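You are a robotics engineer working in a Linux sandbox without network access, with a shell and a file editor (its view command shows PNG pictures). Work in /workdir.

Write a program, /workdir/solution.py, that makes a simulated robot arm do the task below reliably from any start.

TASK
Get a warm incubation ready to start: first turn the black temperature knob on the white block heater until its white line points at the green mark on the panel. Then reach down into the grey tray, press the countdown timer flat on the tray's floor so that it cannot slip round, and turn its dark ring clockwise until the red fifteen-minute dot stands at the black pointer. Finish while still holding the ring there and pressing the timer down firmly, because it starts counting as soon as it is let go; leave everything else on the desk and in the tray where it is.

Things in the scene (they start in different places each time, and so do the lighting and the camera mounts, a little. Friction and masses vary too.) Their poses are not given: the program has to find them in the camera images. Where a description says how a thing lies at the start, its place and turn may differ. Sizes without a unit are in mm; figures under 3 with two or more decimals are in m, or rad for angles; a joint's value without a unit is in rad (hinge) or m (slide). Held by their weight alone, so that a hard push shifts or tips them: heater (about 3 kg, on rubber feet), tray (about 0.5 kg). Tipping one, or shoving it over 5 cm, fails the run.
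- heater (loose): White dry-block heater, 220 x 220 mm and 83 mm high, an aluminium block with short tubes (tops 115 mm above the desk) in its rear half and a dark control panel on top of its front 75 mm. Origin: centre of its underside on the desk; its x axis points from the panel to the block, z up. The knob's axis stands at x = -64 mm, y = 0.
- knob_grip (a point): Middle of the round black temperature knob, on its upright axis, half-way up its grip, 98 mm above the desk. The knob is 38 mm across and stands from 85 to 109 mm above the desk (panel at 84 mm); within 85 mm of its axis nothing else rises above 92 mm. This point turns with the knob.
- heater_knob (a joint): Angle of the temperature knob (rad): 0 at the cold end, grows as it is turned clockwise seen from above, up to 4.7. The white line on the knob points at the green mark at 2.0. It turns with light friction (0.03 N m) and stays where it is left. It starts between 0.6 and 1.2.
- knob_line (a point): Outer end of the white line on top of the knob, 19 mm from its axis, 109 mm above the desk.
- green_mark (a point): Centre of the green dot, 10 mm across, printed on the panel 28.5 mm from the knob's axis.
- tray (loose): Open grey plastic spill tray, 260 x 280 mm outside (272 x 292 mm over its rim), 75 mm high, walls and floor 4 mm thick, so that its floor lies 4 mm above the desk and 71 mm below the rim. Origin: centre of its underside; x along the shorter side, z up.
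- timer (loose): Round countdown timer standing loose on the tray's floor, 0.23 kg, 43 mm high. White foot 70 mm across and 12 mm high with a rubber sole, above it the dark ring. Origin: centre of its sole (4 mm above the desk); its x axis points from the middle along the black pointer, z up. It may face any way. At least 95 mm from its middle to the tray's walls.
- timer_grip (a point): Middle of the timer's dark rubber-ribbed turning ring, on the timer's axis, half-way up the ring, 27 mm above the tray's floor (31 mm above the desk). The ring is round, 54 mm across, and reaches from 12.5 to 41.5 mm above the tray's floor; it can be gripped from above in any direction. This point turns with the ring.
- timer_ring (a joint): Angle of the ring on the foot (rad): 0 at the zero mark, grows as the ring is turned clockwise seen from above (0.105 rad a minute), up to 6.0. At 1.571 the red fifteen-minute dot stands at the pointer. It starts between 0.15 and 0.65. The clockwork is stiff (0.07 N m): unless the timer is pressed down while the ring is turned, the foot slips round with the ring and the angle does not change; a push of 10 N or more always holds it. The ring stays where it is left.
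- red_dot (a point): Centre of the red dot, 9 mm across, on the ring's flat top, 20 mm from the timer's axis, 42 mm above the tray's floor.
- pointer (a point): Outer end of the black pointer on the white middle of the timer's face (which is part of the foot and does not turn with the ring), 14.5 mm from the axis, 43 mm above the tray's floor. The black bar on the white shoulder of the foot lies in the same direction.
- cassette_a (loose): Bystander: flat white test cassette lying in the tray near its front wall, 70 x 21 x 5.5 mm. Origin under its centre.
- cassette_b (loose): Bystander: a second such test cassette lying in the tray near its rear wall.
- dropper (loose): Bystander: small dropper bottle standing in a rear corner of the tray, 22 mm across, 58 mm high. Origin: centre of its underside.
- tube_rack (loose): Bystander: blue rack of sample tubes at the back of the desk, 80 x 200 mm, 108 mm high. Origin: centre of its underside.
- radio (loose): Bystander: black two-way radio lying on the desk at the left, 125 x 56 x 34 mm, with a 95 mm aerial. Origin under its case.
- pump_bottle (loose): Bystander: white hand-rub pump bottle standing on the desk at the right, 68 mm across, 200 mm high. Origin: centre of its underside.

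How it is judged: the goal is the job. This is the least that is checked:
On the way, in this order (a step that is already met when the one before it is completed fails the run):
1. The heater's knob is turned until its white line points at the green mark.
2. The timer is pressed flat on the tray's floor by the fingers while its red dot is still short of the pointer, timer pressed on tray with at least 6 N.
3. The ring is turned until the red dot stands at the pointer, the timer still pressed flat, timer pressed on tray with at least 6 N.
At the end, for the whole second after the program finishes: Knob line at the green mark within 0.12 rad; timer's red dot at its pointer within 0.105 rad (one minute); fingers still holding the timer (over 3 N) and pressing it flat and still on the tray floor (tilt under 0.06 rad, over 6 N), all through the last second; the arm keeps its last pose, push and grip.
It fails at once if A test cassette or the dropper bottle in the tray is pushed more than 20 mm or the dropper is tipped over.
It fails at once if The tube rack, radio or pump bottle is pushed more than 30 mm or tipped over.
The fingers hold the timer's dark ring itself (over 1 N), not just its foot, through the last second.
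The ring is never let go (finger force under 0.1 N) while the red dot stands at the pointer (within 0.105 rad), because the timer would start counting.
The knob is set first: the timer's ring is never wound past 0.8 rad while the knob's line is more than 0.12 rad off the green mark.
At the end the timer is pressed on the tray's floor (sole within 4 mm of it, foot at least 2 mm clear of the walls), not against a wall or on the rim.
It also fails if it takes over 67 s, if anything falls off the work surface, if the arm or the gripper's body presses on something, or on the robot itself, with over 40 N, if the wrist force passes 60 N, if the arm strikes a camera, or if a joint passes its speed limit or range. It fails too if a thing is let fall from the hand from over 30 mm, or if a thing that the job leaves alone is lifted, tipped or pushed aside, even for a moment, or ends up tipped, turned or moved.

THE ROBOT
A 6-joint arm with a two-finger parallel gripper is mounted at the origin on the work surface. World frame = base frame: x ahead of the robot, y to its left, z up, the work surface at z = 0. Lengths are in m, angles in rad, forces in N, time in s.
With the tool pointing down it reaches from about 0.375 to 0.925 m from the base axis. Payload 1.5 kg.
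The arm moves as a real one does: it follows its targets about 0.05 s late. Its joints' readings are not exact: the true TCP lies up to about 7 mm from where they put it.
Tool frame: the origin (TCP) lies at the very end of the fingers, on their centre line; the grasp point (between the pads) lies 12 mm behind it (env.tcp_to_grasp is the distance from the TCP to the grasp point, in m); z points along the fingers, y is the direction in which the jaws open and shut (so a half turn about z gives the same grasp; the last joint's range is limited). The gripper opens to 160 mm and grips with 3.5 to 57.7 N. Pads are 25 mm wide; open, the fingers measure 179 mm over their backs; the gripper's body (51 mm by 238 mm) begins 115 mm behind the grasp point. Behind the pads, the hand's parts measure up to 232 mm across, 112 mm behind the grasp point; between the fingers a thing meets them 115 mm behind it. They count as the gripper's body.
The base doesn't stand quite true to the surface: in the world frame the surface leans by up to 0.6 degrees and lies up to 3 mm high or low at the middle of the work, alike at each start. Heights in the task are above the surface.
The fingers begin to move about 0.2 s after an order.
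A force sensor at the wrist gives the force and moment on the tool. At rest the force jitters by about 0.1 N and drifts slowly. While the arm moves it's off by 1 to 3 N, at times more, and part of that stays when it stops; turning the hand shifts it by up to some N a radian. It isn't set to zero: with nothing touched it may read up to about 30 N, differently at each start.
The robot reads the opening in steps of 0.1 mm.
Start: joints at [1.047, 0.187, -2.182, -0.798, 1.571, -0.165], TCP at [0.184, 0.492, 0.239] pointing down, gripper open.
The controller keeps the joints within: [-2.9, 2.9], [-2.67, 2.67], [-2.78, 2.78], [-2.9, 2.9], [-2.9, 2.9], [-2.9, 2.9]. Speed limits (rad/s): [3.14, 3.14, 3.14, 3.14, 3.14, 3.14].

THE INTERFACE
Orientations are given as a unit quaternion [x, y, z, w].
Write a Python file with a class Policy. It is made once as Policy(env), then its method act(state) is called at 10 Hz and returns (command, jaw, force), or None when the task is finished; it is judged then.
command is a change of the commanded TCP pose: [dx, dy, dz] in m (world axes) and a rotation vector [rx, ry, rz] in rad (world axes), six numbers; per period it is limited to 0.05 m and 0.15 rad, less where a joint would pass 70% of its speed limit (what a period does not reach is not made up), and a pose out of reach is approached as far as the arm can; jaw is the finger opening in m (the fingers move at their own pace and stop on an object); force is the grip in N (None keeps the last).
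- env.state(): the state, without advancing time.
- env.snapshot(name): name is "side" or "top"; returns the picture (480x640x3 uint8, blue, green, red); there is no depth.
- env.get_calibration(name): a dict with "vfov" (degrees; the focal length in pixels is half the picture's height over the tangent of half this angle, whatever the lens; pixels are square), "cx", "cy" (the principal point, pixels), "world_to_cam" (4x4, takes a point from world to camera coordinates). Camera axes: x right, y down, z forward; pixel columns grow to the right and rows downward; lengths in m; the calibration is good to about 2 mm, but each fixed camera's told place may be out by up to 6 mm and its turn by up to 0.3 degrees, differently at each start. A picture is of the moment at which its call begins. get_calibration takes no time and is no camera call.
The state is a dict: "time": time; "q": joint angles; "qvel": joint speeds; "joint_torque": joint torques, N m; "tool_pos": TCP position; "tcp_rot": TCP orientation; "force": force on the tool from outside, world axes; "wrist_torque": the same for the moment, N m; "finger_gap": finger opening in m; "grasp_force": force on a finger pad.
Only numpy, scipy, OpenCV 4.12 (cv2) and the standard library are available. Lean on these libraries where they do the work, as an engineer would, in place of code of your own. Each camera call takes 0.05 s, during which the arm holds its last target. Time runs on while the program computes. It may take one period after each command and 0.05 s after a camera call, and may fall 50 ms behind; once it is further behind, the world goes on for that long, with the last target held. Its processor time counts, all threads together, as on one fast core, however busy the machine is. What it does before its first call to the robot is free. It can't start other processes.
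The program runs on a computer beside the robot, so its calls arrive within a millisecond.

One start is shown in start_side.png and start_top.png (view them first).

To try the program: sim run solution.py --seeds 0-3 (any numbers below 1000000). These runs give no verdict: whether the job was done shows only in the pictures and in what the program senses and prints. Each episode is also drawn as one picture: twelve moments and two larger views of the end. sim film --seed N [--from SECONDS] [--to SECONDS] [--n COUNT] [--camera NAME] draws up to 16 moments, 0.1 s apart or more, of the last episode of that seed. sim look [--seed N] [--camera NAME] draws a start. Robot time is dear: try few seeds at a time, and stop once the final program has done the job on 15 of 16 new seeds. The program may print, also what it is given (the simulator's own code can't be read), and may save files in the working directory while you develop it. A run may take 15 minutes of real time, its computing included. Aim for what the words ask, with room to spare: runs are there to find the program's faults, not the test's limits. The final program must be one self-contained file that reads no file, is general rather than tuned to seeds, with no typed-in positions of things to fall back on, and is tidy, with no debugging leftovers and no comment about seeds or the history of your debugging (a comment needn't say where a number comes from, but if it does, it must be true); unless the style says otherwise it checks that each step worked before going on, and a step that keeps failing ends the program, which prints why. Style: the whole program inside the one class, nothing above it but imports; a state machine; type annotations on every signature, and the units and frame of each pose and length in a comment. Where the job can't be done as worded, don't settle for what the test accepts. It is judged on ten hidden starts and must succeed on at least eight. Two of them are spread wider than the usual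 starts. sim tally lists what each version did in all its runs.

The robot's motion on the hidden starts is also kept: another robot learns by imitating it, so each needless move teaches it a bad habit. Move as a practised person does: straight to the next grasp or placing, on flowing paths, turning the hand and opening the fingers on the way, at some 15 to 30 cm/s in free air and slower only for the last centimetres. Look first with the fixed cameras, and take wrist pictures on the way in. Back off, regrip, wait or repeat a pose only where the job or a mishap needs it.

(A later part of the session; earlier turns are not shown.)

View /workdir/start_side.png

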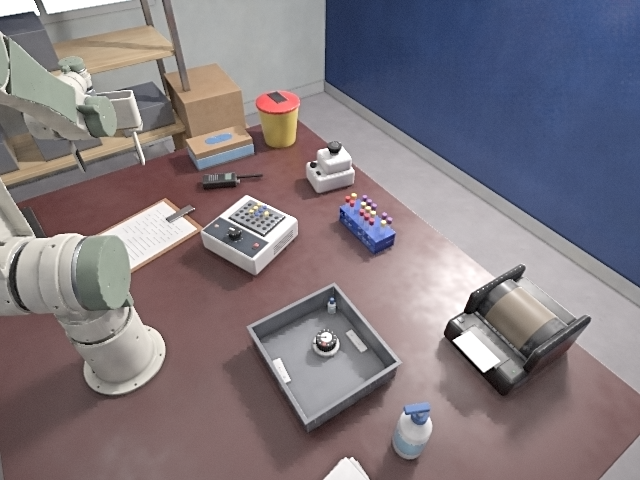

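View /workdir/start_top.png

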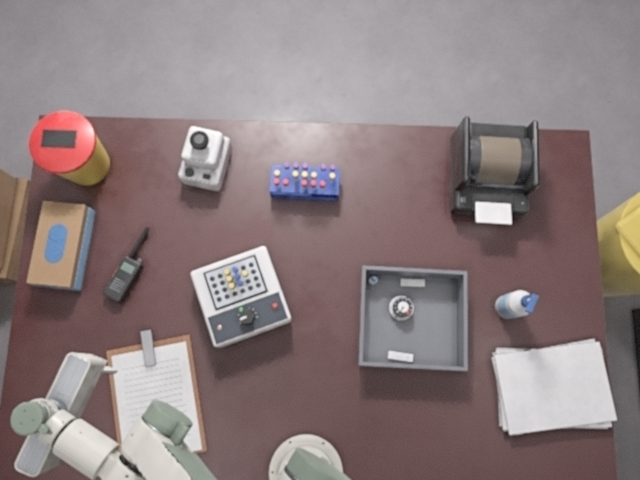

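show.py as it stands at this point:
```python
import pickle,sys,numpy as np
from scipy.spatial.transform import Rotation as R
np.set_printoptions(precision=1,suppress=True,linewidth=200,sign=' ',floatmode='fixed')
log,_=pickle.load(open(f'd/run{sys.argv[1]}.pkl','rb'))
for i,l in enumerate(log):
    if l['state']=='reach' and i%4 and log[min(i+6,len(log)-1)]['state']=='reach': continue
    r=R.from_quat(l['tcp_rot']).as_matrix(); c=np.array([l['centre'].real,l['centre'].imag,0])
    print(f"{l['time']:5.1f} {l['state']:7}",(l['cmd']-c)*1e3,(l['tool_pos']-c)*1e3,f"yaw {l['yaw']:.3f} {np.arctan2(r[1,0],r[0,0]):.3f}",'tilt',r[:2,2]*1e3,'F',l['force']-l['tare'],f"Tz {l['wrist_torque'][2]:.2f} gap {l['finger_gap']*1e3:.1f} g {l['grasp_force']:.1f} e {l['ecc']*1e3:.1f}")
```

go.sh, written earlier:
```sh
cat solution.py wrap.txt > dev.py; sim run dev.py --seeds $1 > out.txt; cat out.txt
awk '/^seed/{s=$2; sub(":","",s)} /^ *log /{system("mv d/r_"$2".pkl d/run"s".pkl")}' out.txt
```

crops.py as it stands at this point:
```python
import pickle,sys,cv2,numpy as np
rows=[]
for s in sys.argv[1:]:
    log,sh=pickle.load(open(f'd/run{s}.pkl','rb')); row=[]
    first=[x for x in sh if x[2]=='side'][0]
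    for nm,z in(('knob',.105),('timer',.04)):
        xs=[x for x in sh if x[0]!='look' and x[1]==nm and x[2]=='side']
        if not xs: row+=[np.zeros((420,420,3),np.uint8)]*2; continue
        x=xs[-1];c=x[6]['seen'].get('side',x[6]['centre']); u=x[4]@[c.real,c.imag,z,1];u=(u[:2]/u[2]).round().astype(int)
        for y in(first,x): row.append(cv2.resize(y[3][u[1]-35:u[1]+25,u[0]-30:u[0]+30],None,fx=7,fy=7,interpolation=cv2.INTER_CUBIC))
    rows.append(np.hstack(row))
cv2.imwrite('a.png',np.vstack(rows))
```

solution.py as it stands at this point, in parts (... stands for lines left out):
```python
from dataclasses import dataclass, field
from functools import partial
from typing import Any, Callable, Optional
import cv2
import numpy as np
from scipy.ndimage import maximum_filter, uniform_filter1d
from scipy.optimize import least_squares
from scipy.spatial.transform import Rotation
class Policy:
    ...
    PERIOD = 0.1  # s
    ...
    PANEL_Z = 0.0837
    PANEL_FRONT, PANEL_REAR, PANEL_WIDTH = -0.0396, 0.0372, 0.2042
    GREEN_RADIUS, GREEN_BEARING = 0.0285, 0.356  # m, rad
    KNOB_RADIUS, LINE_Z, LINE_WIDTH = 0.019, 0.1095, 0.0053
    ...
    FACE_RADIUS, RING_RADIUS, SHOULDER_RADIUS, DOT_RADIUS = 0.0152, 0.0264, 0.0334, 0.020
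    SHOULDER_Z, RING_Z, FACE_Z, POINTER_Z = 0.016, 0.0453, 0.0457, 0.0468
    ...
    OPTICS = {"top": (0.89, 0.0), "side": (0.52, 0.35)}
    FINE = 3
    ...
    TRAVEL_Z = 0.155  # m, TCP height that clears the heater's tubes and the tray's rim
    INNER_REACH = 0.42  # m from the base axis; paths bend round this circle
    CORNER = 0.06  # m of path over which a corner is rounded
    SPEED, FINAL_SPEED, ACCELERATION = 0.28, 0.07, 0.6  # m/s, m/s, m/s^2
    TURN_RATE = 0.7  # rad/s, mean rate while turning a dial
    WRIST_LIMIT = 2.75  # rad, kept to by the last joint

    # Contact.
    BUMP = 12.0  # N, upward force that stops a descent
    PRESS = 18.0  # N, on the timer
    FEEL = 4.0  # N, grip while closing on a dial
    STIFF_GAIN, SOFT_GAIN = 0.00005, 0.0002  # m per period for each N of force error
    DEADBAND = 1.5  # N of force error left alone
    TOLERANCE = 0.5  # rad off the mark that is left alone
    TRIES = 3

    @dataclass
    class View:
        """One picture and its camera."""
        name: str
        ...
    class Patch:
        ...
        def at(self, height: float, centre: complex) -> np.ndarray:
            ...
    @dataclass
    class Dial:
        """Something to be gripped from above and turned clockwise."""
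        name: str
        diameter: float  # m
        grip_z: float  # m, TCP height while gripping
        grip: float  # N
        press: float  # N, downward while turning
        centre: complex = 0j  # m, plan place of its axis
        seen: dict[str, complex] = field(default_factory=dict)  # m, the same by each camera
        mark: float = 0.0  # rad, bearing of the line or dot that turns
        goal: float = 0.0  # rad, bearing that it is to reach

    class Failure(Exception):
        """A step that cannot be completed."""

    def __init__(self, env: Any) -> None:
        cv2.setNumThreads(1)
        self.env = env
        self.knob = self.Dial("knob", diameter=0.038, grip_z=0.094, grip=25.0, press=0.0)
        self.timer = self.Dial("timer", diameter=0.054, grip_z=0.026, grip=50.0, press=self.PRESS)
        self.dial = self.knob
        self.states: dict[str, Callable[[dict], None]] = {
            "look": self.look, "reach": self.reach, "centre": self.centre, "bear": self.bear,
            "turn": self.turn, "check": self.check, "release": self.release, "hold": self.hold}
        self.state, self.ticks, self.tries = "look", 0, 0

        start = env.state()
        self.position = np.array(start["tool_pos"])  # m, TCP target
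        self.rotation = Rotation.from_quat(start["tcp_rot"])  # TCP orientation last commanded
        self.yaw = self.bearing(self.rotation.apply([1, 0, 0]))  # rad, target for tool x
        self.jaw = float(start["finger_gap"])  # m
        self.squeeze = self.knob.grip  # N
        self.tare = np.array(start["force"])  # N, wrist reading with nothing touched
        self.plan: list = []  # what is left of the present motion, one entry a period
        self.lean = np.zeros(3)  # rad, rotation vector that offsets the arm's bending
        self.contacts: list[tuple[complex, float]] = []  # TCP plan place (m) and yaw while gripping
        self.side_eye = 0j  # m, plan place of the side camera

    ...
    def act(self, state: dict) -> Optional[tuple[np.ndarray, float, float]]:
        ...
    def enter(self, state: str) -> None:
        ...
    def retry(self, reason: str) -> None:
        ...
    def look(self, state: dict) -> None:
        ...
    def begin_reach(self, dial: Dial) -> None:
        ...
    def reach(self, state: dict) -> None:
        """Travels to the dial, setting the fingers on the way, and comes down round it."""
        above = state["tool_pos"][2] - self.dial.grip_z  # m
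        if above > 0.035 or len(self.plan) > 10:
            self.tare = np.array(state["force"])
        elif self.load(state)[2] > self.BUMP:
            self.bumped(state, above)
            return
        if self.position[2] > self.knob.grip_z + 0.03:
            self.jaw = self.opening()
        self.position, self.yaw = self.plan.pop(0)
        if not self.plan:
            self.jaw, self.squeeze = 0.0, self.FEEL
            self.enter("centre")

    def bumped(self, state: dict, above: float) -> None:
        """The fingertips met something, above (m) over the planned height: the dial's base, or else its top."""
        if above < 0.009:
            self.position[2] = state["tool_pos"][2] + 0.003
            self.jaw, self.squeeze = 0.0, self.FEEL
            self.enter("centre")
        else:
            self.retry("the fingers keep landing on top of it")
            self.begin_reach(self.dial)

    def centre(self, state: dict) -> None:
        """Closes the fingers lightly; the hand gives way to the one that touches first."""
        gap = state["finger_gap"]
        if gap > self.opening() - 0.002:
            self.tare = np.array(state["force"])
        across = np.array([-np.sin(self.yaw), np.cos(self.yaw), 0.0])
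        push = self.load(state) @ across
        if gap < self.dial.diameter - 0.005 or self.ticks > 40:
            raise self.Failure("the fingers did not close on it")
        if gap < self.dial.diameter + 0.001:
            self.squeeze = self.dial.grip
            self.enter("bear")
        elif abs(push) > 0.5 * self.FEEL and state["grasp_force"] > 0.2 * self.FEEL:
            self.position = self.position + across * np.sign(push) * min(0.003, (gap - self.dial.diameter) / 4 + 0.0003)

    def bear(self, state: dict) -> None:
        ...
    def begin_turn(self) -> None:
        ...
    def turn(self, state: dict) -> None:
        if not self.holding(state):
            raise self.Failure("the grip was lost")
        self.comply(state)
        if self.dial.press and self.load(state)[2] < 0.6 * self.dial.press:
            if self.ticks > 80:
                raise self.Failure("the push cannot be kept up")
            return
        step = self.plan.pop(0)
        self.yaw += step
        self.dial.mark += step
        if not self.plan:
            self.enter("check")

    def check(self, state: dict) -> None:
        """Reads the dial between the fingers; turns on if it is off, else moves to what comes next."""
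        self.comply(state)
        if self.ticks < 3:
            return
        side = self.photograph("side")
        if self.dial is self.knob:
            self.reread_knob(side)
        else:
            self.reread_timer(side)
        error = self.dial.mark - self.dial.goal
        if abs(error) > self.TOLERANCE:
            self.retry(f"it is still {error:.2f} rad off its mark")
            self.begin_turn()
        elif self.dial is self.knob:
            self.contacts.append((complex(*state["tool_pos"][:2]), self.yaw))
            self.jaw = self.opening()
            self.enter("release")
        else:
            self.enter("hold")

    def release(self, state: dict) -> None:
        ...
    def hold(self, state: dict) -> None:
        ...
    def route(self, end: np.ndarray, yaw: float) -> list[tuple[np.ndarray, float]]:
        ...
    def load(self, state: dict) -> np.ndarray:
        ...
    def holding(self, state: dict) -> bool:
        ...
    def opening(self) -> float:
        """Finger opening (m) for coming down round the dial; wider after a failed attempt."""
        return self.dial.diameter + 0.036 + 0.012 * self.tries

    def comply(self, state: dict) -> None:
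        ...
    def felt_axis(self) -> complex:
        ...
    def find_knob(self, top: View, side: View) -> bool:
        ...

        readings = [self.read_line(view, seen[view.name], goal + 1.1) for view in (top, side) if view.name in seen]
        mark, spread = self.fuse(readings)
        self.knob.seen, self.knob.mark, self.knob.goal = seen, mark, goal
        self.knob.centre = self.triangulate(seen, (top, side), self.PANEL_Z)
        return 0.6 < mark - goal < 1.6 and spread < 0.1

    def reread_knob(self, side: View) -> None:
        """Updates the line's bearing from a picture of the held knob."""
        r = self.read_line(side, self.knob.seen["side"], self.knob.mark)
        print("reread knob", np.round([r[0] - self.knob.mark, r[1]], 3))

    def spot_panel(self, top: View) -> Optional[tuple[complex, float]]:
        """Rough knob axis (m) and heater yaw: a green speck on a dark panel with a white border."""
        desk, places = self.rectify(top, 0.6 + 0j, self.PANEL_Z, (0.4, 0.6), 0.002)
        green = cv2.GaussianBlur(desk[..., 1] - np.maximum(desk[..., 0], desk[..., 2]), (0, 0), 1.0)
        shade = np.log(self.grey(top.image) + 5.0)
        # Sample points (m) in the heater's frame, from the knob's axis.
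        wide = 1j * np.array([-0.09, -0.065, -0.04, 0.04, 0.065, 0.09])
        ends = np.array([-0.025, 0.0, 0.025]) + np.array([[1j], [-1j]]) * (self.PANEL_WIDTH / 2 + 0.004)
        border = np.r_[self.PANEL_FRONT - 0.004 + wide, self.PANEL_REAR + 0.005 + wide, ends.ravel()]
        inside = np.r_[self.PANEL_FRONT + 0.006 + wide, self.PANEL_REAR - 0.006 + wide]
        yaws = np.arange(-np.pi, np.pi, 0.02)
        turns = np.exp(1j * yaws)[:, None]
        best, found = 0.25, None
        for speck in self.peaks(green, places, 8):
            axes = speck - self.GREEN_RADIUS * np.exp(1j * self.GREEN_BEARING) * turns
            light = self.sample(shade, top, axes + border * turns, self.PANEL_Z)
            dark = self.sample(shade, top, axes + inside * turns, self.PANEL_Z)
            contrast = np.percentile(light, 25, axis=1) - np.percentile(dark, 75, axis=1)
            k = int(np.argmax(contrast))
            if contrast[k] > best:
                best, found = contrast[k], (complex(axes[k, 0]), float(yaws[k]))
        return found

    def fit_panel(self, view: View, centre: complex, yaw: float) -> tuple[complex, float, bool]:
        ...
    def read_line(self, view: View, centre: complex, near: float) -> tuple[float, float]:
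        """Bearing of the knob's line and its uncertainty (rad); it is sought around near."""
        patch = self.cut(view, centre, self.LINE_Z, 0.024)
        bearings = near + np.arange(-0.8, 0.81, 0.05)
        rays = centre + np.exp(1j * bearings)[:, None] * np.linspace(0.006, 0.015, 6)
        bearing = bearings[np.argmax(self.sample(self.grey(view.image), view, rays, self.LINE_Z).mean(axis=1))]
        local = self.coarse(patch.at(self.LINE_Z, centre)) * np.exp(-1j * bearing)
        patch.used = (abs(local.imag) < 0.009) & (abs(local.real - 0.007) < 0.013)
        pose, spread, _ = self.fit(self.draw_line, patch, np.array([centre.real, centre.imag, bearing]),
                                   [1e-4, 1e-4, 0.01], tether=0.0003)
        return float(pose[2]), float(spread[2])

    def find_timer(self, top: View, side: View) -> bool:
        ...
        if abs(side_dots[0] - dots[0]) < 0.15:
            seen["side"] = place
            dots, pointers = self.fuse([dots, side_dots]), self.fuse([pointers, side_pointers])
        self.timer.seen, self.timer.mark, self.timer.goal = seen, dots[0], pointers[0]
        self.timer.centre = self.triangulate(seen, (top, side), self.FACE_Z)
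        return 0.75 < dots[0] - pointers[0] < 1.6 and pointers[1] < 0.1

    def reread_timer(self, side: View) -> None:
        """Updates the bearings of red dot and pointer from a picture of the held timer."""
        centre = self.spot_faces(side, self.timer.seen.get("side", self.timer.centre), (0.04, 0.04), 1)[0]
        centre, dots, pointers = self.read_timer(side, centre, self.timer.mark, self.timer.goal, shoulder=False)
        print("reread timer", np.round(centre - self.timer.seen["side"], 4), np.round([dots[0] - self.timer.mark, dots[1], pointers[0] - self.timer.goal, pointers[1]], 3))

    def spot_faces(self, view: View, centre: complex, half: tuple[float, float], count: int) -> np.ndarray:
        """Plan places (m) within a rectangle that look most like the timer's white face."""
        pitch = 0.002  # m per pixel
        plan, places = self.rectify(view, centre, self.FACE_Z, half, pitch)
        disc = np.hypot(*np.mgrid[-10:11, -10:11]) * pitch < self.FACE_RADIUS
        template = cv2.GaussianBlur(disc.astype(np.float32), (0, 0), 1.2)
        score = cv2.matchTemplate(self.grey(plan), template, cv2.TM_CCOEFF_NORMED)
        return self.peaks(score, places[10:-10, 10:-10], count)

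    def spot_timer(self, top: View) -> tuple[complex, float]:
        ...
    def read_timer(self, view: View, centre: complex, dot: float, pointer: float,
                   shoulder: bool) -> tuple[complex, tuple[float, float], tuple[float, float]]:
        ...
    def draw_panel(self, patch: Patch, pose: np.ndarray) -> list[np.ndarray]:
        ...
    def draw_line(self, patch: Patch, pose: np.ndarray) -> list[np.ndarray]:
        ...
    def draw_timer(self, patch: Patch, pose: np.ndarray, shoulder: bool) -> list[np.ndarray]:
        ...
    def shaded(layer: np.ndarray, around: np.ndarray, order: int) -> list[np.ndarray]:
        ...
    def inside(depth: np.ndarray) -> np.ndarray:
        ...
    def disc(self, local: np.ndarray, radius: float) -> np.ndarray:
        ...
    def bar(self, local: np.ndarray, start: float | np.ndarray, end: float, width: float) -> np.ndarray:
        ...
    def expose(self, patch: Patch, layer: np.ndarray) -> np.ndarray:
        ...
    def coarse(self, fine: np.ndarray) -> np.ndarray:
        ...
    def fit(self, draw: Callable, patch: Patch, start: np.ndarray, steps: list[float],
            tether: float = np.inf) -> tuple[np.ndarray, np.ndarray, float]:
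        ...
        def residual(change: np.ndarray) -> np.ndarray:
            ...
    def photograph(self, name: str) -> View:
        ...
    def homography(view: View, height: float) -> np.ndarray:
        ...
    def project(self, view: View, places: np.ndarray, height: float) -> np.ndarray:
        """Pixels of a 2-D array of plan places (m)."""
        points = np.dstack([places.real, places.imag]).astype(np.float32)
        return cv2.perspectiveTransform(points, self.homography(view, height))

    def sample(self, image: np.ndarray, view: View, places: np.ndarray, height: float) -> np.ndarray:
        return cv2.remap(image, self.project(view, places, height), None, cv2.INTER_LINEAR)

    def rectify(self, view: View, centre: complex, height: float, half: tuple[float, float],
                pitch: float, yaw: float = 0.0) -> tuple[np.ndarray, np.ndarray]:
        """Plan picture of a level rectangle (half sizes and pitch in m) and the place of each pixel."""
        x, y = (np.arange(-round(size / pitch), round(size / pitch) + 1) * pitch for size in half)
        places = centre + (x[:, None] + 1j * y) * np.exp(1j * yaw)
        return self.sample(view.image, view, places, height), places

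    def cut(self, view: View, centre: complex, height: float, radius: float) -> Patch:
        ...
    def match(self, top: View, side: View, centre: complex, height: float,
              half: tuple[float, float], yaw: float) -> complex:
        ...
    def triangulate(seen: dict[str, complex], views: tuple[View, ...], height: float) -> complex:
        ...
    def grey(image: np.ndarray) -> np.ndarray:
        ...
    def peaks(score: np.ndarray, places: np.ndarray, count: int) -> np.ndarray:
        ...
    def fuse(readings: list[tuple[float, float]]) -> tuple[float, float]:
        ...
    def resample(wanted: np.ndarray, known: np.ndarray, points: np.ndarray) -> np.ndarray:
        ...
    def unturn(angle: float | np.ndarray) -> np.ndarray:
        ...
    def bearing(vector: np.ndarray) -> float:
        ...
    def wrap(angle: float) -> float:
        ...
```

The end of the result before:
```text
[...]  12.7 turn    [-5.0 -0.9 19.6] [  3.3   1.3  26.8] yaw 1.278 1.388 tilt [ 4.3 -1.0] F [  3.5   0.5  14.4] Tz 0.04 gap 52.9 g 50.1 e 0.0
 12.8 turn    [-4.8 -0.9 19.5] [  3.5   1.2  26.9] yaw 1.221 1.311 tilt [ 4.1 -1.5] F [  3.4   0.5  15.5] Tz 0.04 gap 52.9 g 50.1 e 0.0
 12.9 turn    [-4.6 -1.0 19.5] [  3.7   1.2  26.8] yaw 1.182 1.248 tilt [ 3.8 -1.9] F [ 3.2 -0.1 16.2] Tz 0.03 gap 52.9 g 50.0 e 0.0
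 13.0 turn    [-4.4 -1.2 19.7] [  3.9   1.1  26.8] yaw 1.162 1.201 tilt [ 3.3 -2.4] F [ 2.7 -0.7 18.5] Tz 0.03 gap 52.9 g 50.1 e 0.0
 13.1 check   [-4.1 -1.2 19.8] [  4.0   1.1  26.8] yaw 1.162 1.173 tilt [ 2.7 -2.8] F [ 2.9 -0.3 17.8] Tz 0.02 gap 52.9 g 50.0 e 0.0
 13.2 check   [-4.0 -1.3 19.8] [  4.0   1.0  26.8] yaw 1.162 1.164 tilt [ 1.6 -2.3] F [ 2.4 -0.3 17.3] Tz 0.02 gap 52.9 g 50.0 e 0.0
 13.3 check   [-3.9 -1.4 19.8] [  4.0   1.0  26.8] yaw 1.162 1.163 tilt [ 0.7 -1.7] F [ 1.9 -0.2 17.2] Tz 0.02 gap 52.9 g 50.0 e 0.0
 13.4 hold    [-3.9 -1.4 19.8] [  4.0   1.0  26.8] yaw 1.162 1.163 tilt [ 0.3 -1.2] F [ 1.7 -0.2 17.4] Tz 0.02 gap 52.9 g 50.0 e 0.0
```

```bash
cd /workdir; python3 crops.py 0 1
```

View /workdir/a.png

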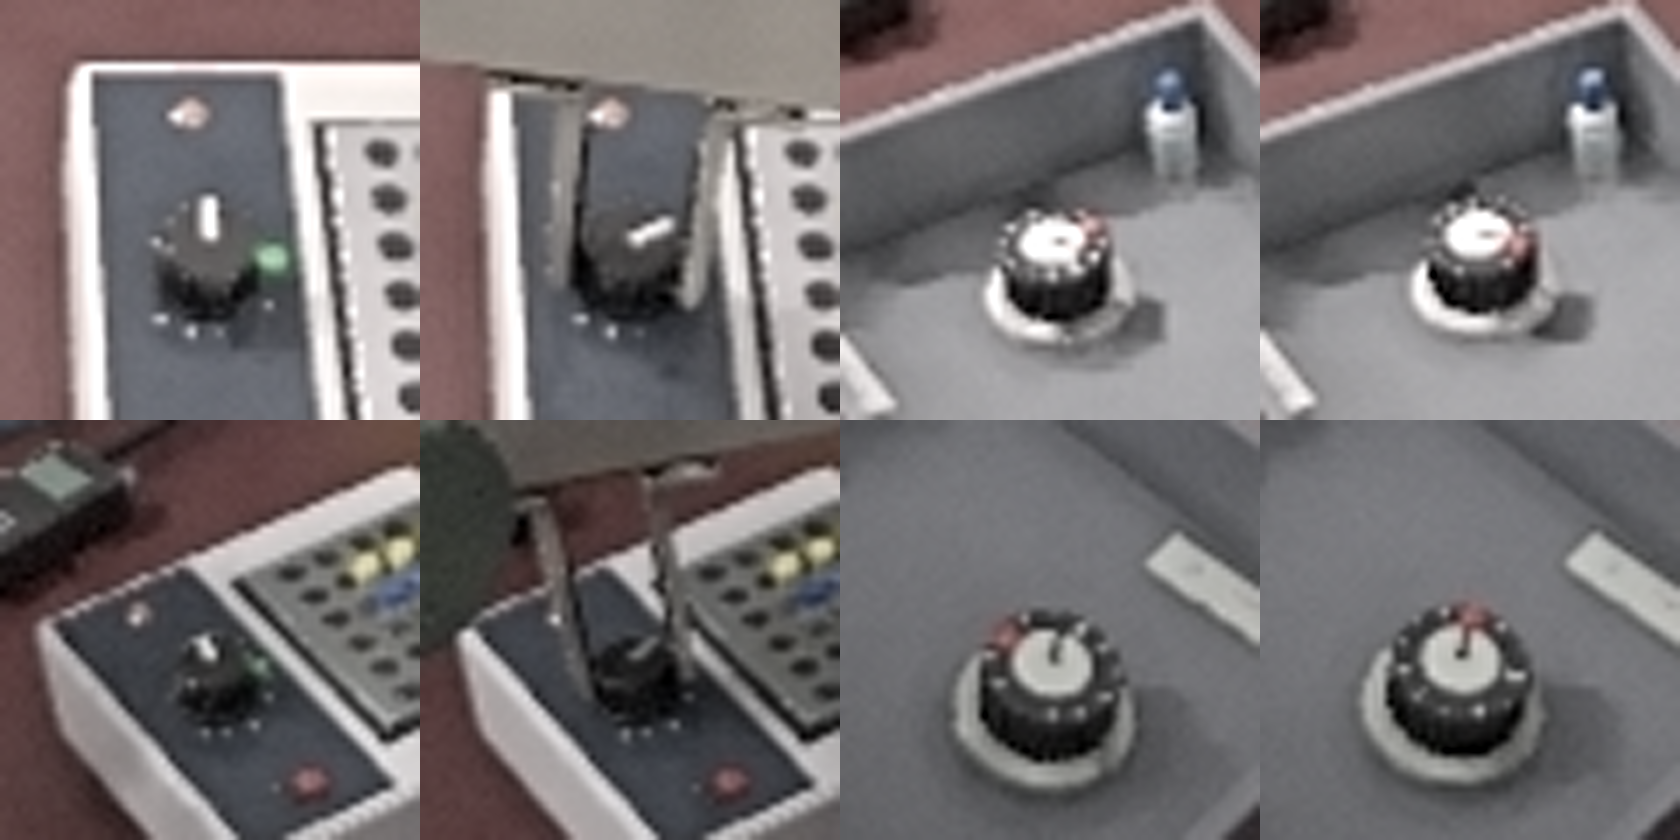

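```bash
cd /workdir; sed -i "s/x\[0\]!='look'/x[0]=='check'/" crops.py; python3 - <<'E'
s=open('solution.py').read()
def rep(a,b):
    global s
    assert a in s,a
    s=s.replace(a,b)
rep('''        if not self.plan:
            self.jaw, self.squeeze = 0.0, self.FEEL
            self.enter("centre")
''','''        if len(self.plan) < 2:
            self.close_gently()
        if not self.plan:
            self.enter("centre")
''')
rep('''            self.jaw, self.squeeze = 0.0, self.FEEL
            self.enter("centre")
        else:''','''            self.enter("centre")
        else:''')
rep('''        if gap > self.opening() - 0.002:
''','''        self.close_gently()
        if self.ticks <= 2 and state["grasp_force"] < 0.1:
''')
rep('''            self.squeeze = self.dial.grip
''','''            self.jaw, self.squeeze = 0.0, self.dial.grip
''')
rep("self.dial.diameter + 0.036 + 0.012 * self.tries\n",'''self.dial.diameter + 0.032 + 0.012 * self.tries

    def close_gently(self) -> None:
        """One small, light step of the fingers: at their own pace they would knock the dial round."""
        self.jaw, self.squeeze = max(0.0, self.jaw - self.CLOSING * self.PERIOD), self.FEEL
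''')
rep("    STIFF_GAIN,","    CLOSING = 0.04  # m/s, of the finger opening\n    STIFF_GAIN,")
rep("TOLERANCE = 0.5 ","TOLERANCE = 0.04 ")
rep("grip_z=0.094","grip_z=0.092");rep("grip_z=0.026","grip_z=0.024")
rep('''        if self.dial is self.knob:
            self.reread_knob(side)
        else:
            self.reread_timer(side)
        error = self.dial.mark - self.dial.goal
''','''        reading, spread = self.reread_knob(side) if self.dial is self.knob else self.reread_timer(side)
        # A sharp reading far off the mark means that something slipped. Any other is weighed
        # against the turn just made, which should have left no error.
        slipped = spread < 0.05 and abs(reading) > 2.5 * np.hypot(spread, self.dial.doubt)
        error = reading if slipped else self.fuse([(reading, spread), (0.0, self.dial.doubt)])[0]
        self.dial.mark = self.dial.goal + error
''')
rep("        press: float  # N, downward while turning\n","        press: float  # N, downward while turning\n        doubt: float  # rad, how far off a turn made by dead reckoning may well end\n")
rep('''grip=25.0, press=0.0)''','''grip=25.0, press=0.0, doubt=0.04)''')
rep('''grip=50.0, press=self.PRESS)''','''grip=50.0, press=18.0, doubt=0.025)''')
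rep("    PRESS = 18.0  # N, on the timer\n","")
a=s.index("    def reread_knob");b=s.index("    def spot_panel")
s=s[:a]+'''    def reread_knob(self, side: View) -> tuple[float, float]:
        """How far the held knob's line is short of the green mark, and the uncertainty (rad)."""
        if "side" not in self.knob.seen:
            return 0.0, np.pi
        line, spread = self.read_line(side, self.knob.seen["side"], self.knob.mark)
        return line - self.knob.goal, spread

'''+s[b:]
a=s.index("    def reread_timer");b=s.index("    def spot_faces")
s=s[:a]+'''    def reread_timer(self, side: View) -> tuple[float, float]:
        """How far the held timer's red dot is short of the pointer, and the uncertainty (rad)."""
        centre = self.spot_faces(side, self.timer.seen.get("side", self.timer.centre), (0.045, 0.045), 1)[0]
        bearings = self.timer.goal + np.arange(-1.4, 0.41, 0.05)
        pointer = bearings[np.argmin(self.spokes(side, centre, bearings, (0.005, 0.011), self.POINTER_Z))]
        _, dots, pointers = self.read_timer(side, centre, self.timer.mark, pointer, shoulder=False)
        return dots[0] - pointers[0], float(np.hypot(dots[1], pointers[1]))

'''+s[b:]
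rep('''        rays = centre + np.exp(1j * bearings)[:, None] * np.linspace(0.006, 0.015, 6)
        bearing = bearings[np.argmax(self.sample(self.grey(view.image), view, rays, self.LINE_Z).mean(axis=1))]
''','''        bearing = bearings[np.argmax(self.spokes(view, centre, bearings, (0.006, 0.015), self.LINE_Z))]
''')
rep('''    def rectify(''','''    def spokes(self, view: View, centre: complex, bearings: np.ndarray,
               radii: tuple[float, float], height: float) -> np.ndarray:
        """Mean brightness along level spokes that run between two radii (m)."""
        places = centre + np.exp(1j * bearings)[:, None] * np.linspace(*radii, 6)
        return self.sample(self.grey(view.image), view, places, height).mean(axis=1)

    def rectify(''')
open('solution.py','w').write(s)
w=open('wrap.txt').read()
w=w.replace("    def audit(s):","""    def reread_knob(s,v):
        r=super().reread_knob(v); print('reread knob',np.round(r,3)); return r
    def reread_timer(s,v):
        r=super().reread_timer(v); print('reread timer',np.round(r,3)); return r
    def audit(s):""")
open('wrap.txt','w').write(w)
E
bash go.sh 0,2,3,6 || true; python3 show.py 0 | grep -E "centre|bear";python3 show.py 6 | grep -E "centre|bear"; python3 crops.py 0 2 3 6
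```

View /workdir/a.png

```text
seed 0: ran (22.47 s, 0.42 s of it while the program computed)
  peaks (forces smoothed over 0.04 s; joint_speed as a share of its limit): {'wrist_N': 26.13, 'joint_speed': 0.32}
  printed:
    reread knob [0.102 0.024]
    reread knob [0.047 0.04 ]
    felt-seen mm (-4.6+1.9j) {'top': (-7.8+2.2j), 'side': (-0.7+2.6j)}
    reread timer [1.37  0.205]
    Knob set; timer wound to fifteen minutes and held down.
    done at 14.8667
    felt-seen mm (0.9-3.3j) {'top': (-5.8-1.8j), 'side': (2.6-1.2j)}
    hold push [17.6 17.8] tilt [ 0.    -0.001]
    true final force [ 1.2 -0.2 17.7]
    room under tips mm 12.1
    AUDIT top heater moved (-0+0j) knob err 0.006+-0.025 | timer moved (3.4+2.8j) err 0.006+-0.016 dot -0.024 ptr 0.002
    AUDIT side heater moved 0j knob err 0.030+-0.029 | timer moved (3.3+2.2j) err 0.019+-0.097 dot -0.004 ptr 0.009
    log 341080637
seed 2: ran (21.07 s, 0.57 s of it while the program computed)
  peaks (forces smoothed over 0.04 s; joint_speed as a share of its limit): {'wrist_N': 32.3, 'joint_speed': 0.36}
  printed:
    reread knob [0.03  0.038]
    felt-seen mm (-11.2-0.5j) {'top': (-11.7+2.8j), 'side': (-11.4-4.4j)}
    reread timer [0.04  0.081]
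    Knob set; timer wound to fifteen minutes and held down.
    done at 13.5167
    felt-seen mm (0.3-1.5j) {'top': (-7.3+1.4j), 'side': (-6.4-7.2j)}
    hold push [16.5 16.7] tilt [ 0.001 -0.001]
    true final force [ 0.8 -0.  16.2]
    room under tips mm 11.5
    AUDIT top heater moved (-0-0j) knob err 0.013+-0.021 | timer moved (4.7+5.5j) err -0.009+-0.009 dot -0.019 ptr -0.004
    AUDIT side heater moved -0j knob err 0.036+-0.035 | timer moved (4.5+4.9j) err -0.061+-0.100 dot -0.014 ptr 0.053
    log 137160234
seed 3: ran (20.28 s, 0.38 s of it while the program computed)
  peaks (forces smoothed over 0.04 s; joint_speed as a share of its limit): {'wrist_N': 25.25, 'joint_speed': 0.43}
  printed:
    reread knob [0.015 0.03 ]
    felt-seen mm (-5.2+3.1j) {'top': (-5.2+3.4j), 'side': (-5.4+2.5j)}
    reread timer [0.041 0.029]
    Knob set; timer wound to fifteen minutes and held down.
    done at 12.7917
    felt-seen mm (-0.2+4.4j) {'top': (-3+9.1j), 'side': (-4.3+2.9j)}
    hold push [18.3 18.6] tilt [0.002 0.   ]
    true final force [-1.7  1.5 18.7]
    room under tips mm 10.9
    AUDIT top heater moved -0j knob err 0.021+-0.011 | timer moved (-0.4+4.9j) err 0.005+-0.011 dot -0.021 ptr -0.008
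    AUDIT side heater moved (-0-0j) knob err 0.008+-0.033 | timer moved (-0.6+4.7j) err 0.060+-0.024 dot -0.023 ptr -0.064
    log 991649445
seed 6: ran (16.32 s, 0.33 s of it while the program computed)
  peaks (forces smoothed over 0.04 s; joint_speed as a share of its limit): {'wrist_N': 33.46, 'joint_speed': 0.33}
  printed:
    reread knob [-0.067  0.03 ]
    reread knob [-0.022  0.035]
    felt-seen mm (-4.7+3.5j) {'top': (-3.2+7.6j), 'side': (-7-1.8j)}
    Stopped in state 'reach' at the timer: the fingers keep landing on top of it
    log 975754996
seed 0 drawn, picture: /workdir/pics/film_27_0.png
seed 2 drawn, picture: /workdir/pics/film_27_2.png
seed 3 drawn, picture: /workdir/pics/film_27_3.png
seed 6 drawn, picture: /workdir/pics/film_27_6.png
4 run
  4.6 centre  [ 0.0 -0.0 92.0] [  0.2   1.5  92.9] yaw 1.961 1.960 tilt [-3.1  6.8] F [ 0.0  0.0  0.0] Tz -0.05 gap 70.0 g 0.0 e 0.0
  4.7 centre  [ 0.0 -0.0 92.0] [  0.8   1.3  93.1] yaw 1.961 1.961 tilt [-1.3  5.6] F [ 0.0  0.0  0.0] Tz -0.05 gap 66.6 g 0.0 e 0.0
  4.8 centre  [ 0.0 -0.0 92.0] [  0.8   1.5  93.0] yaw 1.961 1.961 tilt [-1.4  5.9] F [ 0.0  0.1 -0.5] Tz -0.05 gap 62.6 g 0.0 e 0.0
  4.9 centre  [ 0.0 -0.0 92.0] [  1.0   1.3  93.2] yaw 1.961 1.961 tilt [-1.1  5.6] F [ 0.3  0.1  0.0] Tz -0.05 gap 58.6 g 0.0 e 0.0
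  5.0 centre  [ 0.0 -0.0 92.0] [  0.9   1.5  93.1] yaw 1.961 1.961 tilt [-1.2  5.8] F [ 0.0  0.0 -0.4] Tz -0.05 gap 54.6 g 0.0 e 0.0
  5.1 centre  [ 0.0 -0.0 92.0] [  1.0   1.3  93.3] yaw 1.961 1.961 tilt [-1.0  5.5] F [ 0.0 -0.0 -0.2] Tz -0.05 gap 50.6 g 0.0 e 0.0
  5.2 centre  [-2.3 -0.9 92.0] [  0.4   1.1  93.1] yaw 1.961 1.961 tilt [-2.4  4.6] F [-2.4  0.0  1.6] Tz -0.06 gap 46.7 g 1.1 e 0.0
  5.3 centre  [-3.7 -1.5 92.0] [-1.2 -0.1 93.2] yaw 1.961 1.962 tilt [-5.0  1.4] F [-3.0 -2.5  0.3] Tz -0.03 gap 42.7 g 2.0 e 0.0
  5.4 centre  [-3.7 -1.5 92.0] [-3.0 -0.7 93.2] yaw 1.961 1.961 tilt [-4.3  2.0] F [-3.0 -3.1 -0.2] Tz -0.02 gap 38.7 g 1.9 e 0.0
  5.5 bear    [-4.1 -2.2 91.9] [-3.4 -0.9 93.2] yaw 1.961 1.961 tilt [-3.3  2.9] F [-1.4 -4.4 -1.9] Tz -0.02 gap 37.4 g 25.0 e 0.0
 11.9 centre  [-0.0  0.0 24.0] [  0.4   1.3  25.2] yaw 2.076 2.076 tilt [-3.5  5.3] F [ 0.0  0.0  0.0] Tz -0.05 gap 86.0 g 0.0 e 0.0
 12.0 centre  [-0.0  0.0 24.0] [  0.9   1.5  25.1] yaw 2.076 2.076 tilt [-1.9  5.8] F [ 0.0  0.0  0.0] Tz -0.05 gap 82.6 g 0.0 e 0.0
 12.1 centre  [-0.0  0.0 24.0] [  1.0   1.5  25.2] yaw 2.076 2.076 tilt [-1.7  5.8] F [ 0.1  0.1  0.1] Tz -0.04 gap 78.6 g 0.0 e 0.0
 12.2 centre  [-0.0  0.0 24.0] [  1.1   1.5  25.3] yaw 2.076 2.076 tilt [-1.4  5.8] F [ 0.1  0.3  0.4] Tz -0.05 gap 74.6 g 0.0 e 0.0
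 12.3 centre  [-0.0  0.0 24.0] [  1.1   1.5  25.3] yaw 2.076 2.076 tilt [-1.5  5.7] F [-0.0  0.4  0.1] Tz -0.04 gap 70.6 g 0.0 e 0.0
 12.4 centre  [-2.6 -1.5 24.0] [  0.8   1.2  25.2] yaw 2.076 2.075 tilt [-1.9  5.0] F [-2.8 -0.5  2.3] Tz -0.06 gap 66.7 g 1.1 e 0.0
 12.5 centre  [-2.6 -1.5 24.0] [  0.5   0.9  25.5] yaw 2.076 2.076 tilt [-0.4  5.7] F [ 0.4  0.9 -0.1] Tz -0.05 gap 62.6 g 0.0 e 0.0
 12.6 centre  [-2.6 -1.5 24.0] [-1.9 -0.2 25.2] yaw 2.076 2.076 tilt [-1.9  5.1] F [-0.6  0.2  0.1] Tz -0.04 gap 58.6 g 0.0 e 0.0
 12.7 centre  [-2.6 -1.5 24.0] [-2.0 -0.4 25.2] yaw 2.076 2.075 tilt [-2.3  4.9] F [-1.1 -0.2 -0.2] Tz -0.05 gap 54.6 g 0.6 e 0.0
 12.8 bear    [-4.2 -2.1 21.4] [-1.9 -0.3 25.2] yaw 2.076 2.076 tilt [-2.1  4.8] F [-0.4 -0.2 -0.5] Tz -0.04 gap 52.9 g 50.0 e 0.0
 12.9 bear    [-5.7 -2.6 19.2] [-1.5 -0.0 25.1] yaw 2.076 2.075 tilt [ 0.7  6.1] F [-1.6  0.0  2.9] Tz -0.06 gap 52.9 g 50.0 e 0.0
 13.0 bear    [-6.3 -2.5 19.2] [-0.9  0.0 25.0] yaw 2.076 2.075 tilt [ 8.3  7.2] F [-6.1 -0.9 21.3] Tz -0.12 gap 52.9 g 50.2 e 0.0
  4.6 centre  [-0.0  0.0 92.0] [  7.0   7.5  93.2] yaw 2.120 2.103 tilt [-8.3  2.0] F [ 0.0  0.0  0.0] Tz 0.23 gap 70.0 g 0.0 e 0.0
  4.7 centre  [-0.0  0.0 92.0] [  7.5   7.4  93.1] yaw 2.120 2.104 tilt [-7.0  0.6] F [ 0.0  0.0  0.0] Tz 0.24 gap 66.6 g 0.0 e 0.0
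  4.8 centre  [-0.0  0.0 92.0] [  7.5   7.4  93.3] yaw 2.120 2.104 tilt [-7.2 -0.1] F [ 0.1 -0.1 -0.4] Tz 0.26 gap 62.6 g 0.3 e 0.0
  4.9 centre  [-2.6 -1.6 92.0] [  5.9   6.4  93.2] yaw 2.120 2.104 tilt [-12.0  -3.7] F [-3.1 -2.0 -0.4] Tz 0.25 gap 58.7 g 2.0 e 0.0
  5.0 centre  [-5.1 -3.1 92.0] [  4.2   5.5  93.1] yaw 2.120 2.103 tilt [-16.4  -7.3] F [-5.2 -4.8 -0.8] Tz 0.30 gap 54.7 g 3.5 e 0.0
  5.1 centre  [-7.7 -4.7 92.0] [  2.5   4.8  93.1] yaw 2.120 2.101 tilt [-18.6  -9.3] F [-5.5 -5.9 -1.6] Tz 0.29 gap 51.0 g 4.0 e 0.0
  5.2 centre  [-10.2  -6.2  92.0] [  1.1   4.4  93.1] yaw 2.120 2.099 tilt [-19.3 -10.0] F [-6.1 -5.6 -1.3] Tz 0.28 gap 48.4 g 4.0 e 0.0
  5.3 centre  [-12.1  -7.4  92.0] [-0.2  4.1 93.1] yaw 2.120 2.097 tilt [-20.2 -10.8] F [-5.8 -5.5 -1.4] Tz 0.28 gap 45.7 g 4.0 e 0.0
  5.4 centre  [-13.4  -8.2  92.0] [-1.5  3.7 93.1] yaw 2.120 2.095 tilt [-21.0 -11.4] F [-5.8 -5.3 -0.9] Tz 0.28 gap 43.2 g 4.0 e 0.0
  5.5 centre  [-14.4  -8.8  92.0] [-2.3  3.4 93.1] yaw 2.120 2.094 tilt [-21.6 -12.0] F [-5.9 -5.2 -0.7] Tz 0.27 gap 41.4 g 4.0 e 0.0
  5.6 centre  [-15.1  -9.2  92.0] [-2.9  3.2 93.1] yaw 2.120 2.093 tilt [-21.9 -12.4] F [-5.8 -5.5 -0.9] Tz 0.26 gap 40.2 g 4.0 e 0.0
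  5.7 centre  [-15.7  -9.6  92.0] [-3.4  3.1 93.1] yaw 2.120 2.092 tilt [-22.2 -12.6] F [-5.7 -5.2 -0.9] Tz 0.27 gap 39.3 g 4.0 e 0.0
  5.8 centre  [-15.7  -9.6  92.0] [-3.7  3.0 93.1] yaw 2.120 2.092 tilt [-22.5 -12.7] F [-5.9 -5.4 -1.0] Tz 0.27 gap 38.6 g 4.0 e 0.0
  5.9 bear    [-16.5 -10.5  91.9] [-4.1  2.6 93.3] yaw 2.120 2.092 tilt [-23.6 -14.5] F [-4.8 -4.4 -0.3] Tz 0.24 gap 37.5 g 24.7 e 0.0
```

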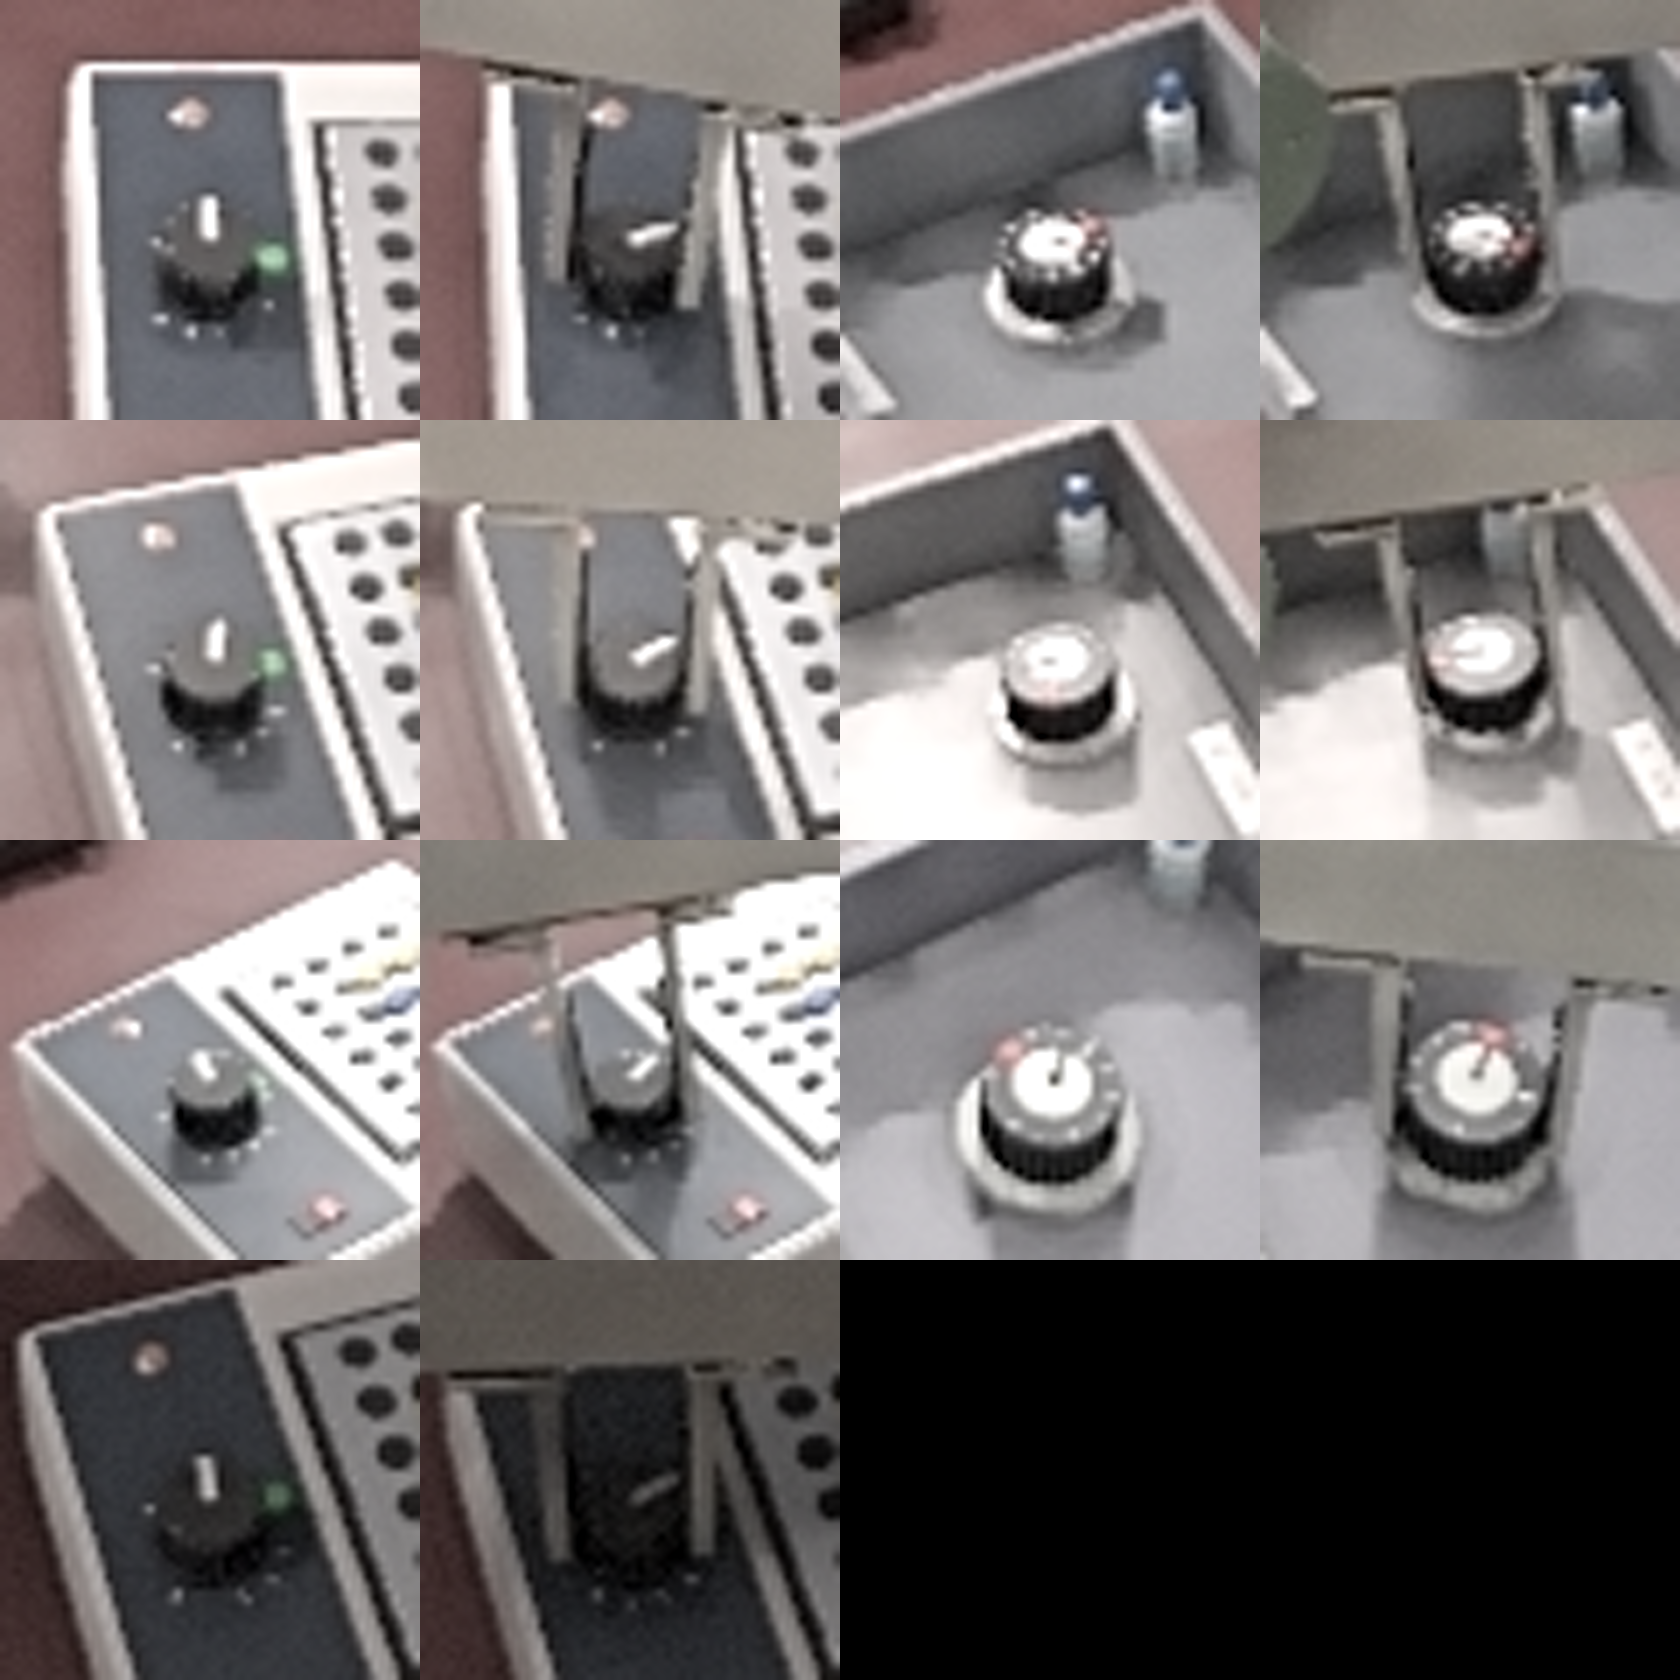

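```bash
cd /workdir; python3 - <<'E'
import pickle,numpy as np
np.set_printoptions(precision=3,suppress=True,linewidth=200)
log,_=pickle.load(open('d/run6.pkl','rb'))
for i,l in enumerate(log[:-25]):
    if l['state']=='reach' and i%2==0: print(round(l['time'],2),l['cmd'],round(np.hypot(*l['cmd'][:2]),3),l['tool_pos'],round(np.hypot(*l['tool_pos'][:2]),3),l['q'],np.abs(l['qvel']).max().round(2),(l['force']-l['tare']).round(1))
E
```

```text
0.62 [0.186 0.479 0.236] 0.514 [0.184 0.49  0.238] 0.524 [ 1.046  0.184 -2.19  -0.808  1.571 -0.168] 0.1 [0. 0. 0.]
0.82 [0.195 0.445 0.232] 0.486 [0.189 0.473 0.237] 0.509 [ 1.021  0.158 -2.232 -0.826  1.571 -0.204] 0.37 [0. 0. 0.]
1.02 [0.208 0.394 0.227] 0.445 [0.199 0.434 0.233] 0.477 [ 0.959  0.098 -2.325 -0.858  1.571 -0.289] 0.58 [0. 0. 0.]
1.23 [0.235 0.348 0.22 ] 0.42 [0.213 0.381 0.227] 0.437 [ 0.862  0.021 -2.437 -0.894  1.572 -0.421] 0.75 [0. 0. 0.]
1.43 [0.278 0.314 0.214] 0.42 [0.246 0.34  0.221] 0.42 [ 0.736 -0.001 -2.491 -0.927  1.573 -0.592] 0.9 [0. 0. 0.]
1.62 [0.316 0.276 0.208] 0.42 [0.29  0.306 0.215] 0.421 [ 0.604  0.022 -2.498 -0.957  1.574 -0.778] 0.95 [0. 0. 0.]
1.82 [0.35  0.232 0.203] 0.42 [0.327 0.266 0.21 ] 0.421 [ 0.474  0.039 -2.507 -0.982  1.574 -0.972] 0.99 [0. 0. 0.]
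2.02 [0.377 0.185 0.199] 0.42 [0.359 0.221 0.205] 0.421 [ 0.344  0.054 -2.514 -1.004  1.575 -1.173] 1.02 [0. 0. 0.]
2.23 [0.398 0.134 0.195] 0.42 [0.384 0.173 0.201] 0.421 [ 0.214  0.069 -2.52  -1.024  1.576 -1.378] 1.03 [0. 0. 0.]
2.42 [0.412 0.082 0.191] 0.42 [0.403 0.122 0.197] 0.421 [ 0.083  0.083 -2.526 -1.043  1.576 -1.585] 1.04 [0. 0. 0.]
2.62 [0.419 0.027 0.187] 0.42 [0.416 0.068 0.193] 0.421 [-0.047  0.097 -2.531 -1.061  1.576 -1.792] 1.03 [0. 0. 0.]
2.83 [ 0.419 -0.027  0.182] 0.42 [0.421 0.014 0.189] 0.421 [-0.177  0.112 -2.537 -1.08   1.576 -1.996] 1.01 [0. 0. 0.]
3.02 [ 0.412 -0.081  0.178] 0.42 [ 0.419 -0.041  0.184] 0.421 [-0.306  0.128 -2.543 -1.101  1.576 -2.196] 0.99 [0. 0. 0.]
3.23 [ 0.398 -0.134  0.172] 0.42 [ 0.41  -0.095  0.179] 0.421 [-0.436  0.146 -2.549 -1.124  1.576 -2.389] 0.95 [0. 0. 0.]
3.42 [ 0.377 -0.185  0.166] 0.42 [ 0.395 -0.147  0.174] 0.421 [-0.566  0.167 -2.556 -1.152  1.575 -2.574] 0.9 [0. 0. 0.]
3.62 [ 0.366 -0.234  0.159] 0.434 [ 0.373 -0.197  0.167] 0.422 [-0.693  0.195 -2.562 -1.184  1.574 -2.747] 0.82 [0. 0. 0.]
3.83 [ 0.374 -0.269  0.144] 0.461 [ 0.368 -0.244  0.16 ] 0.442 [-0.784  0.253 -2.513 -1.192  1.573 -2.869] 0.43 [0. 0. 0.]
4.03 [ 0.375 -0.274  0.118] 0.465 [ 0.381 -0.27   0.141] 0.467 [-0.801  0.36  -2.465 -1.258  1.568 -2.895] 0.62 [0. 0. 0.]
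4.22 [ 0.375 -0.274  0.105] 0.465 [ 0.382 -0.267  0.115] 0.466 [-0.794  0.449 -2.477 -1.348  1.567 -2.895] 0.3 [-0.6  1.9 -1.6]
4.42 [ 0.375 -0.274  0.094] 0.465 [ 0.383 -0.268  0.104] 0.468 [-0.793  0.499 -2.483 -1.409  1.566 -2.895] 0.29 [-0.8  2.4 -0.6]
9.12 [ 0.354 -0.287  0.104] 0.456 [ 0.371 -0.271  0.095] 0.46 [-0.82   0.522 -2.503 -1.442  1.571 -1.867] 0.15 [0. 0. 0.]
9.32 [ 0.355 -0.284  0.14 ] 0.455 [ 0.369 -0.269  0.111] 0.457 [-0.82   0.452 -2.497 -1.358  1.57  -1.893] 0.68 [0. 0. 0.]
9.53 [ 0.371 -0.238  0.155] 0.44 [ 0.375 -0.262  0.152] 0.457 [-0.797  0.306 -2.475 -1.206  1.568 -1.924] 0.65 [0. 0. 0.]
9.72 [ 0.388 -0.185  0.155] 0.43 [ 0.391 -0.208  0.158] 0.443 [-0.684  0.261 -2.503 -1.182  1.57  -1.907] 0.62 [0. 0. 0.]
9.93 [ 0.406 -0.132  0.155] 0.427 [ 0.409 -0.155  0.157] 0.437 [-0.559  0.255 -2.52  -1.191  1.57  -1.9  ] 0.64 [0. 0. 0.]
10.12 [ 0.424 -0.079  0.155] 0.431 [ 0.427 -0.101  0.157] 0.438 [-0.431  0.256 -2.517 -1.191  1.57  -1.908] 0.65 [0. 0. 0.]
10.32 [ 0.442 -0.026  0.155] 0.443 [ 0.444 -0.048  0.157] 0.447 [-0.302  0.268 -2.493 -1.18   1.57  -1.931] 0.64 [0. 0. 0.]
10.53 [0.46  0.027 0.155] 0.461 [0.462 0.005 0.157] 0.462 [-0.177  0.291 -2.451 -1.159  1.569 -1.965] 0.61 [0. 0. 0.]
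10.72 [0.478 0.08  0.155] 0.484 [0.48  0.058 0.157] 0.483 [-0.059  0.323 -2.39  -1.13   1.569 -2.006] 0.57 [0. 0. 0.]
10.93 [0.495 0.133 0.155] 0.513 [0.497 0.111 0.157] 0.509 [ 0.05   0.362 -2.313 -1.092  1.568 -2.049] 0.52 [0. 0. 0.]
11.12 [0.513 0.186 0.155] 0.546 [0.515 0.164 0.156] 0.54 [ 0.149  0.409 -2.222 -1.046  1.568 -2.087] 0.5 [0. 0. 0.]
11.32 [0.523 0.217 0.122] 0.567 [0.534 0.217 0.155] 0.576 [ 0.237  0.467 -2.12  -1.009  1.568 -2.116] 0.49 [0. 0. 0.]
11.53 [0.523 0.217 0.08 ] 0.567 [0.539 0.235 0.112] 0.588 [ 0.266  0.586 -2.102 -1.105  1.567 -2.177] 0.61 [0. 0. 0.]
11.72 [0.523 0.217 0.051] 0.567 [0.537 0.234 0.071] 0.586 [ 0.266  0.689 -2.114 -1.217  1.566 -2.235] 0.45 [0. 0. 0.]
11.93 [0.523 0.217 0.037] 0.567 [0.537 0.234 0.046] 0.586 [ 0.266  0.753 -2.114 -1.279  1.565 -2.261] 0.18 [-0.5 -0.7 -0.3]
12.12 [0.523 0.217 0.04 ] 0.567 [0.544 0.234 0.043] 0.592 [ 0.265  0.774 -2.11  -1.315  1.56  -2.261] 0.03 [0. 0. 0.]
12.32 [0.523 0.217 0.063] 0.567 [0.538 0.233 0.044] 0.587 [ 0.265  0.76  -2.113 -1.287  1.563 -2.263] 0.3 [0. 0. 0.]
12.53 [0.523 0.217 0.11 ] 0.567 [0.538 0.233 0.073] 0.586 [ 0.264  0.682 -2.114 -1.21   1.564 -2.263] 0.57 [0. 0. 0.]
```

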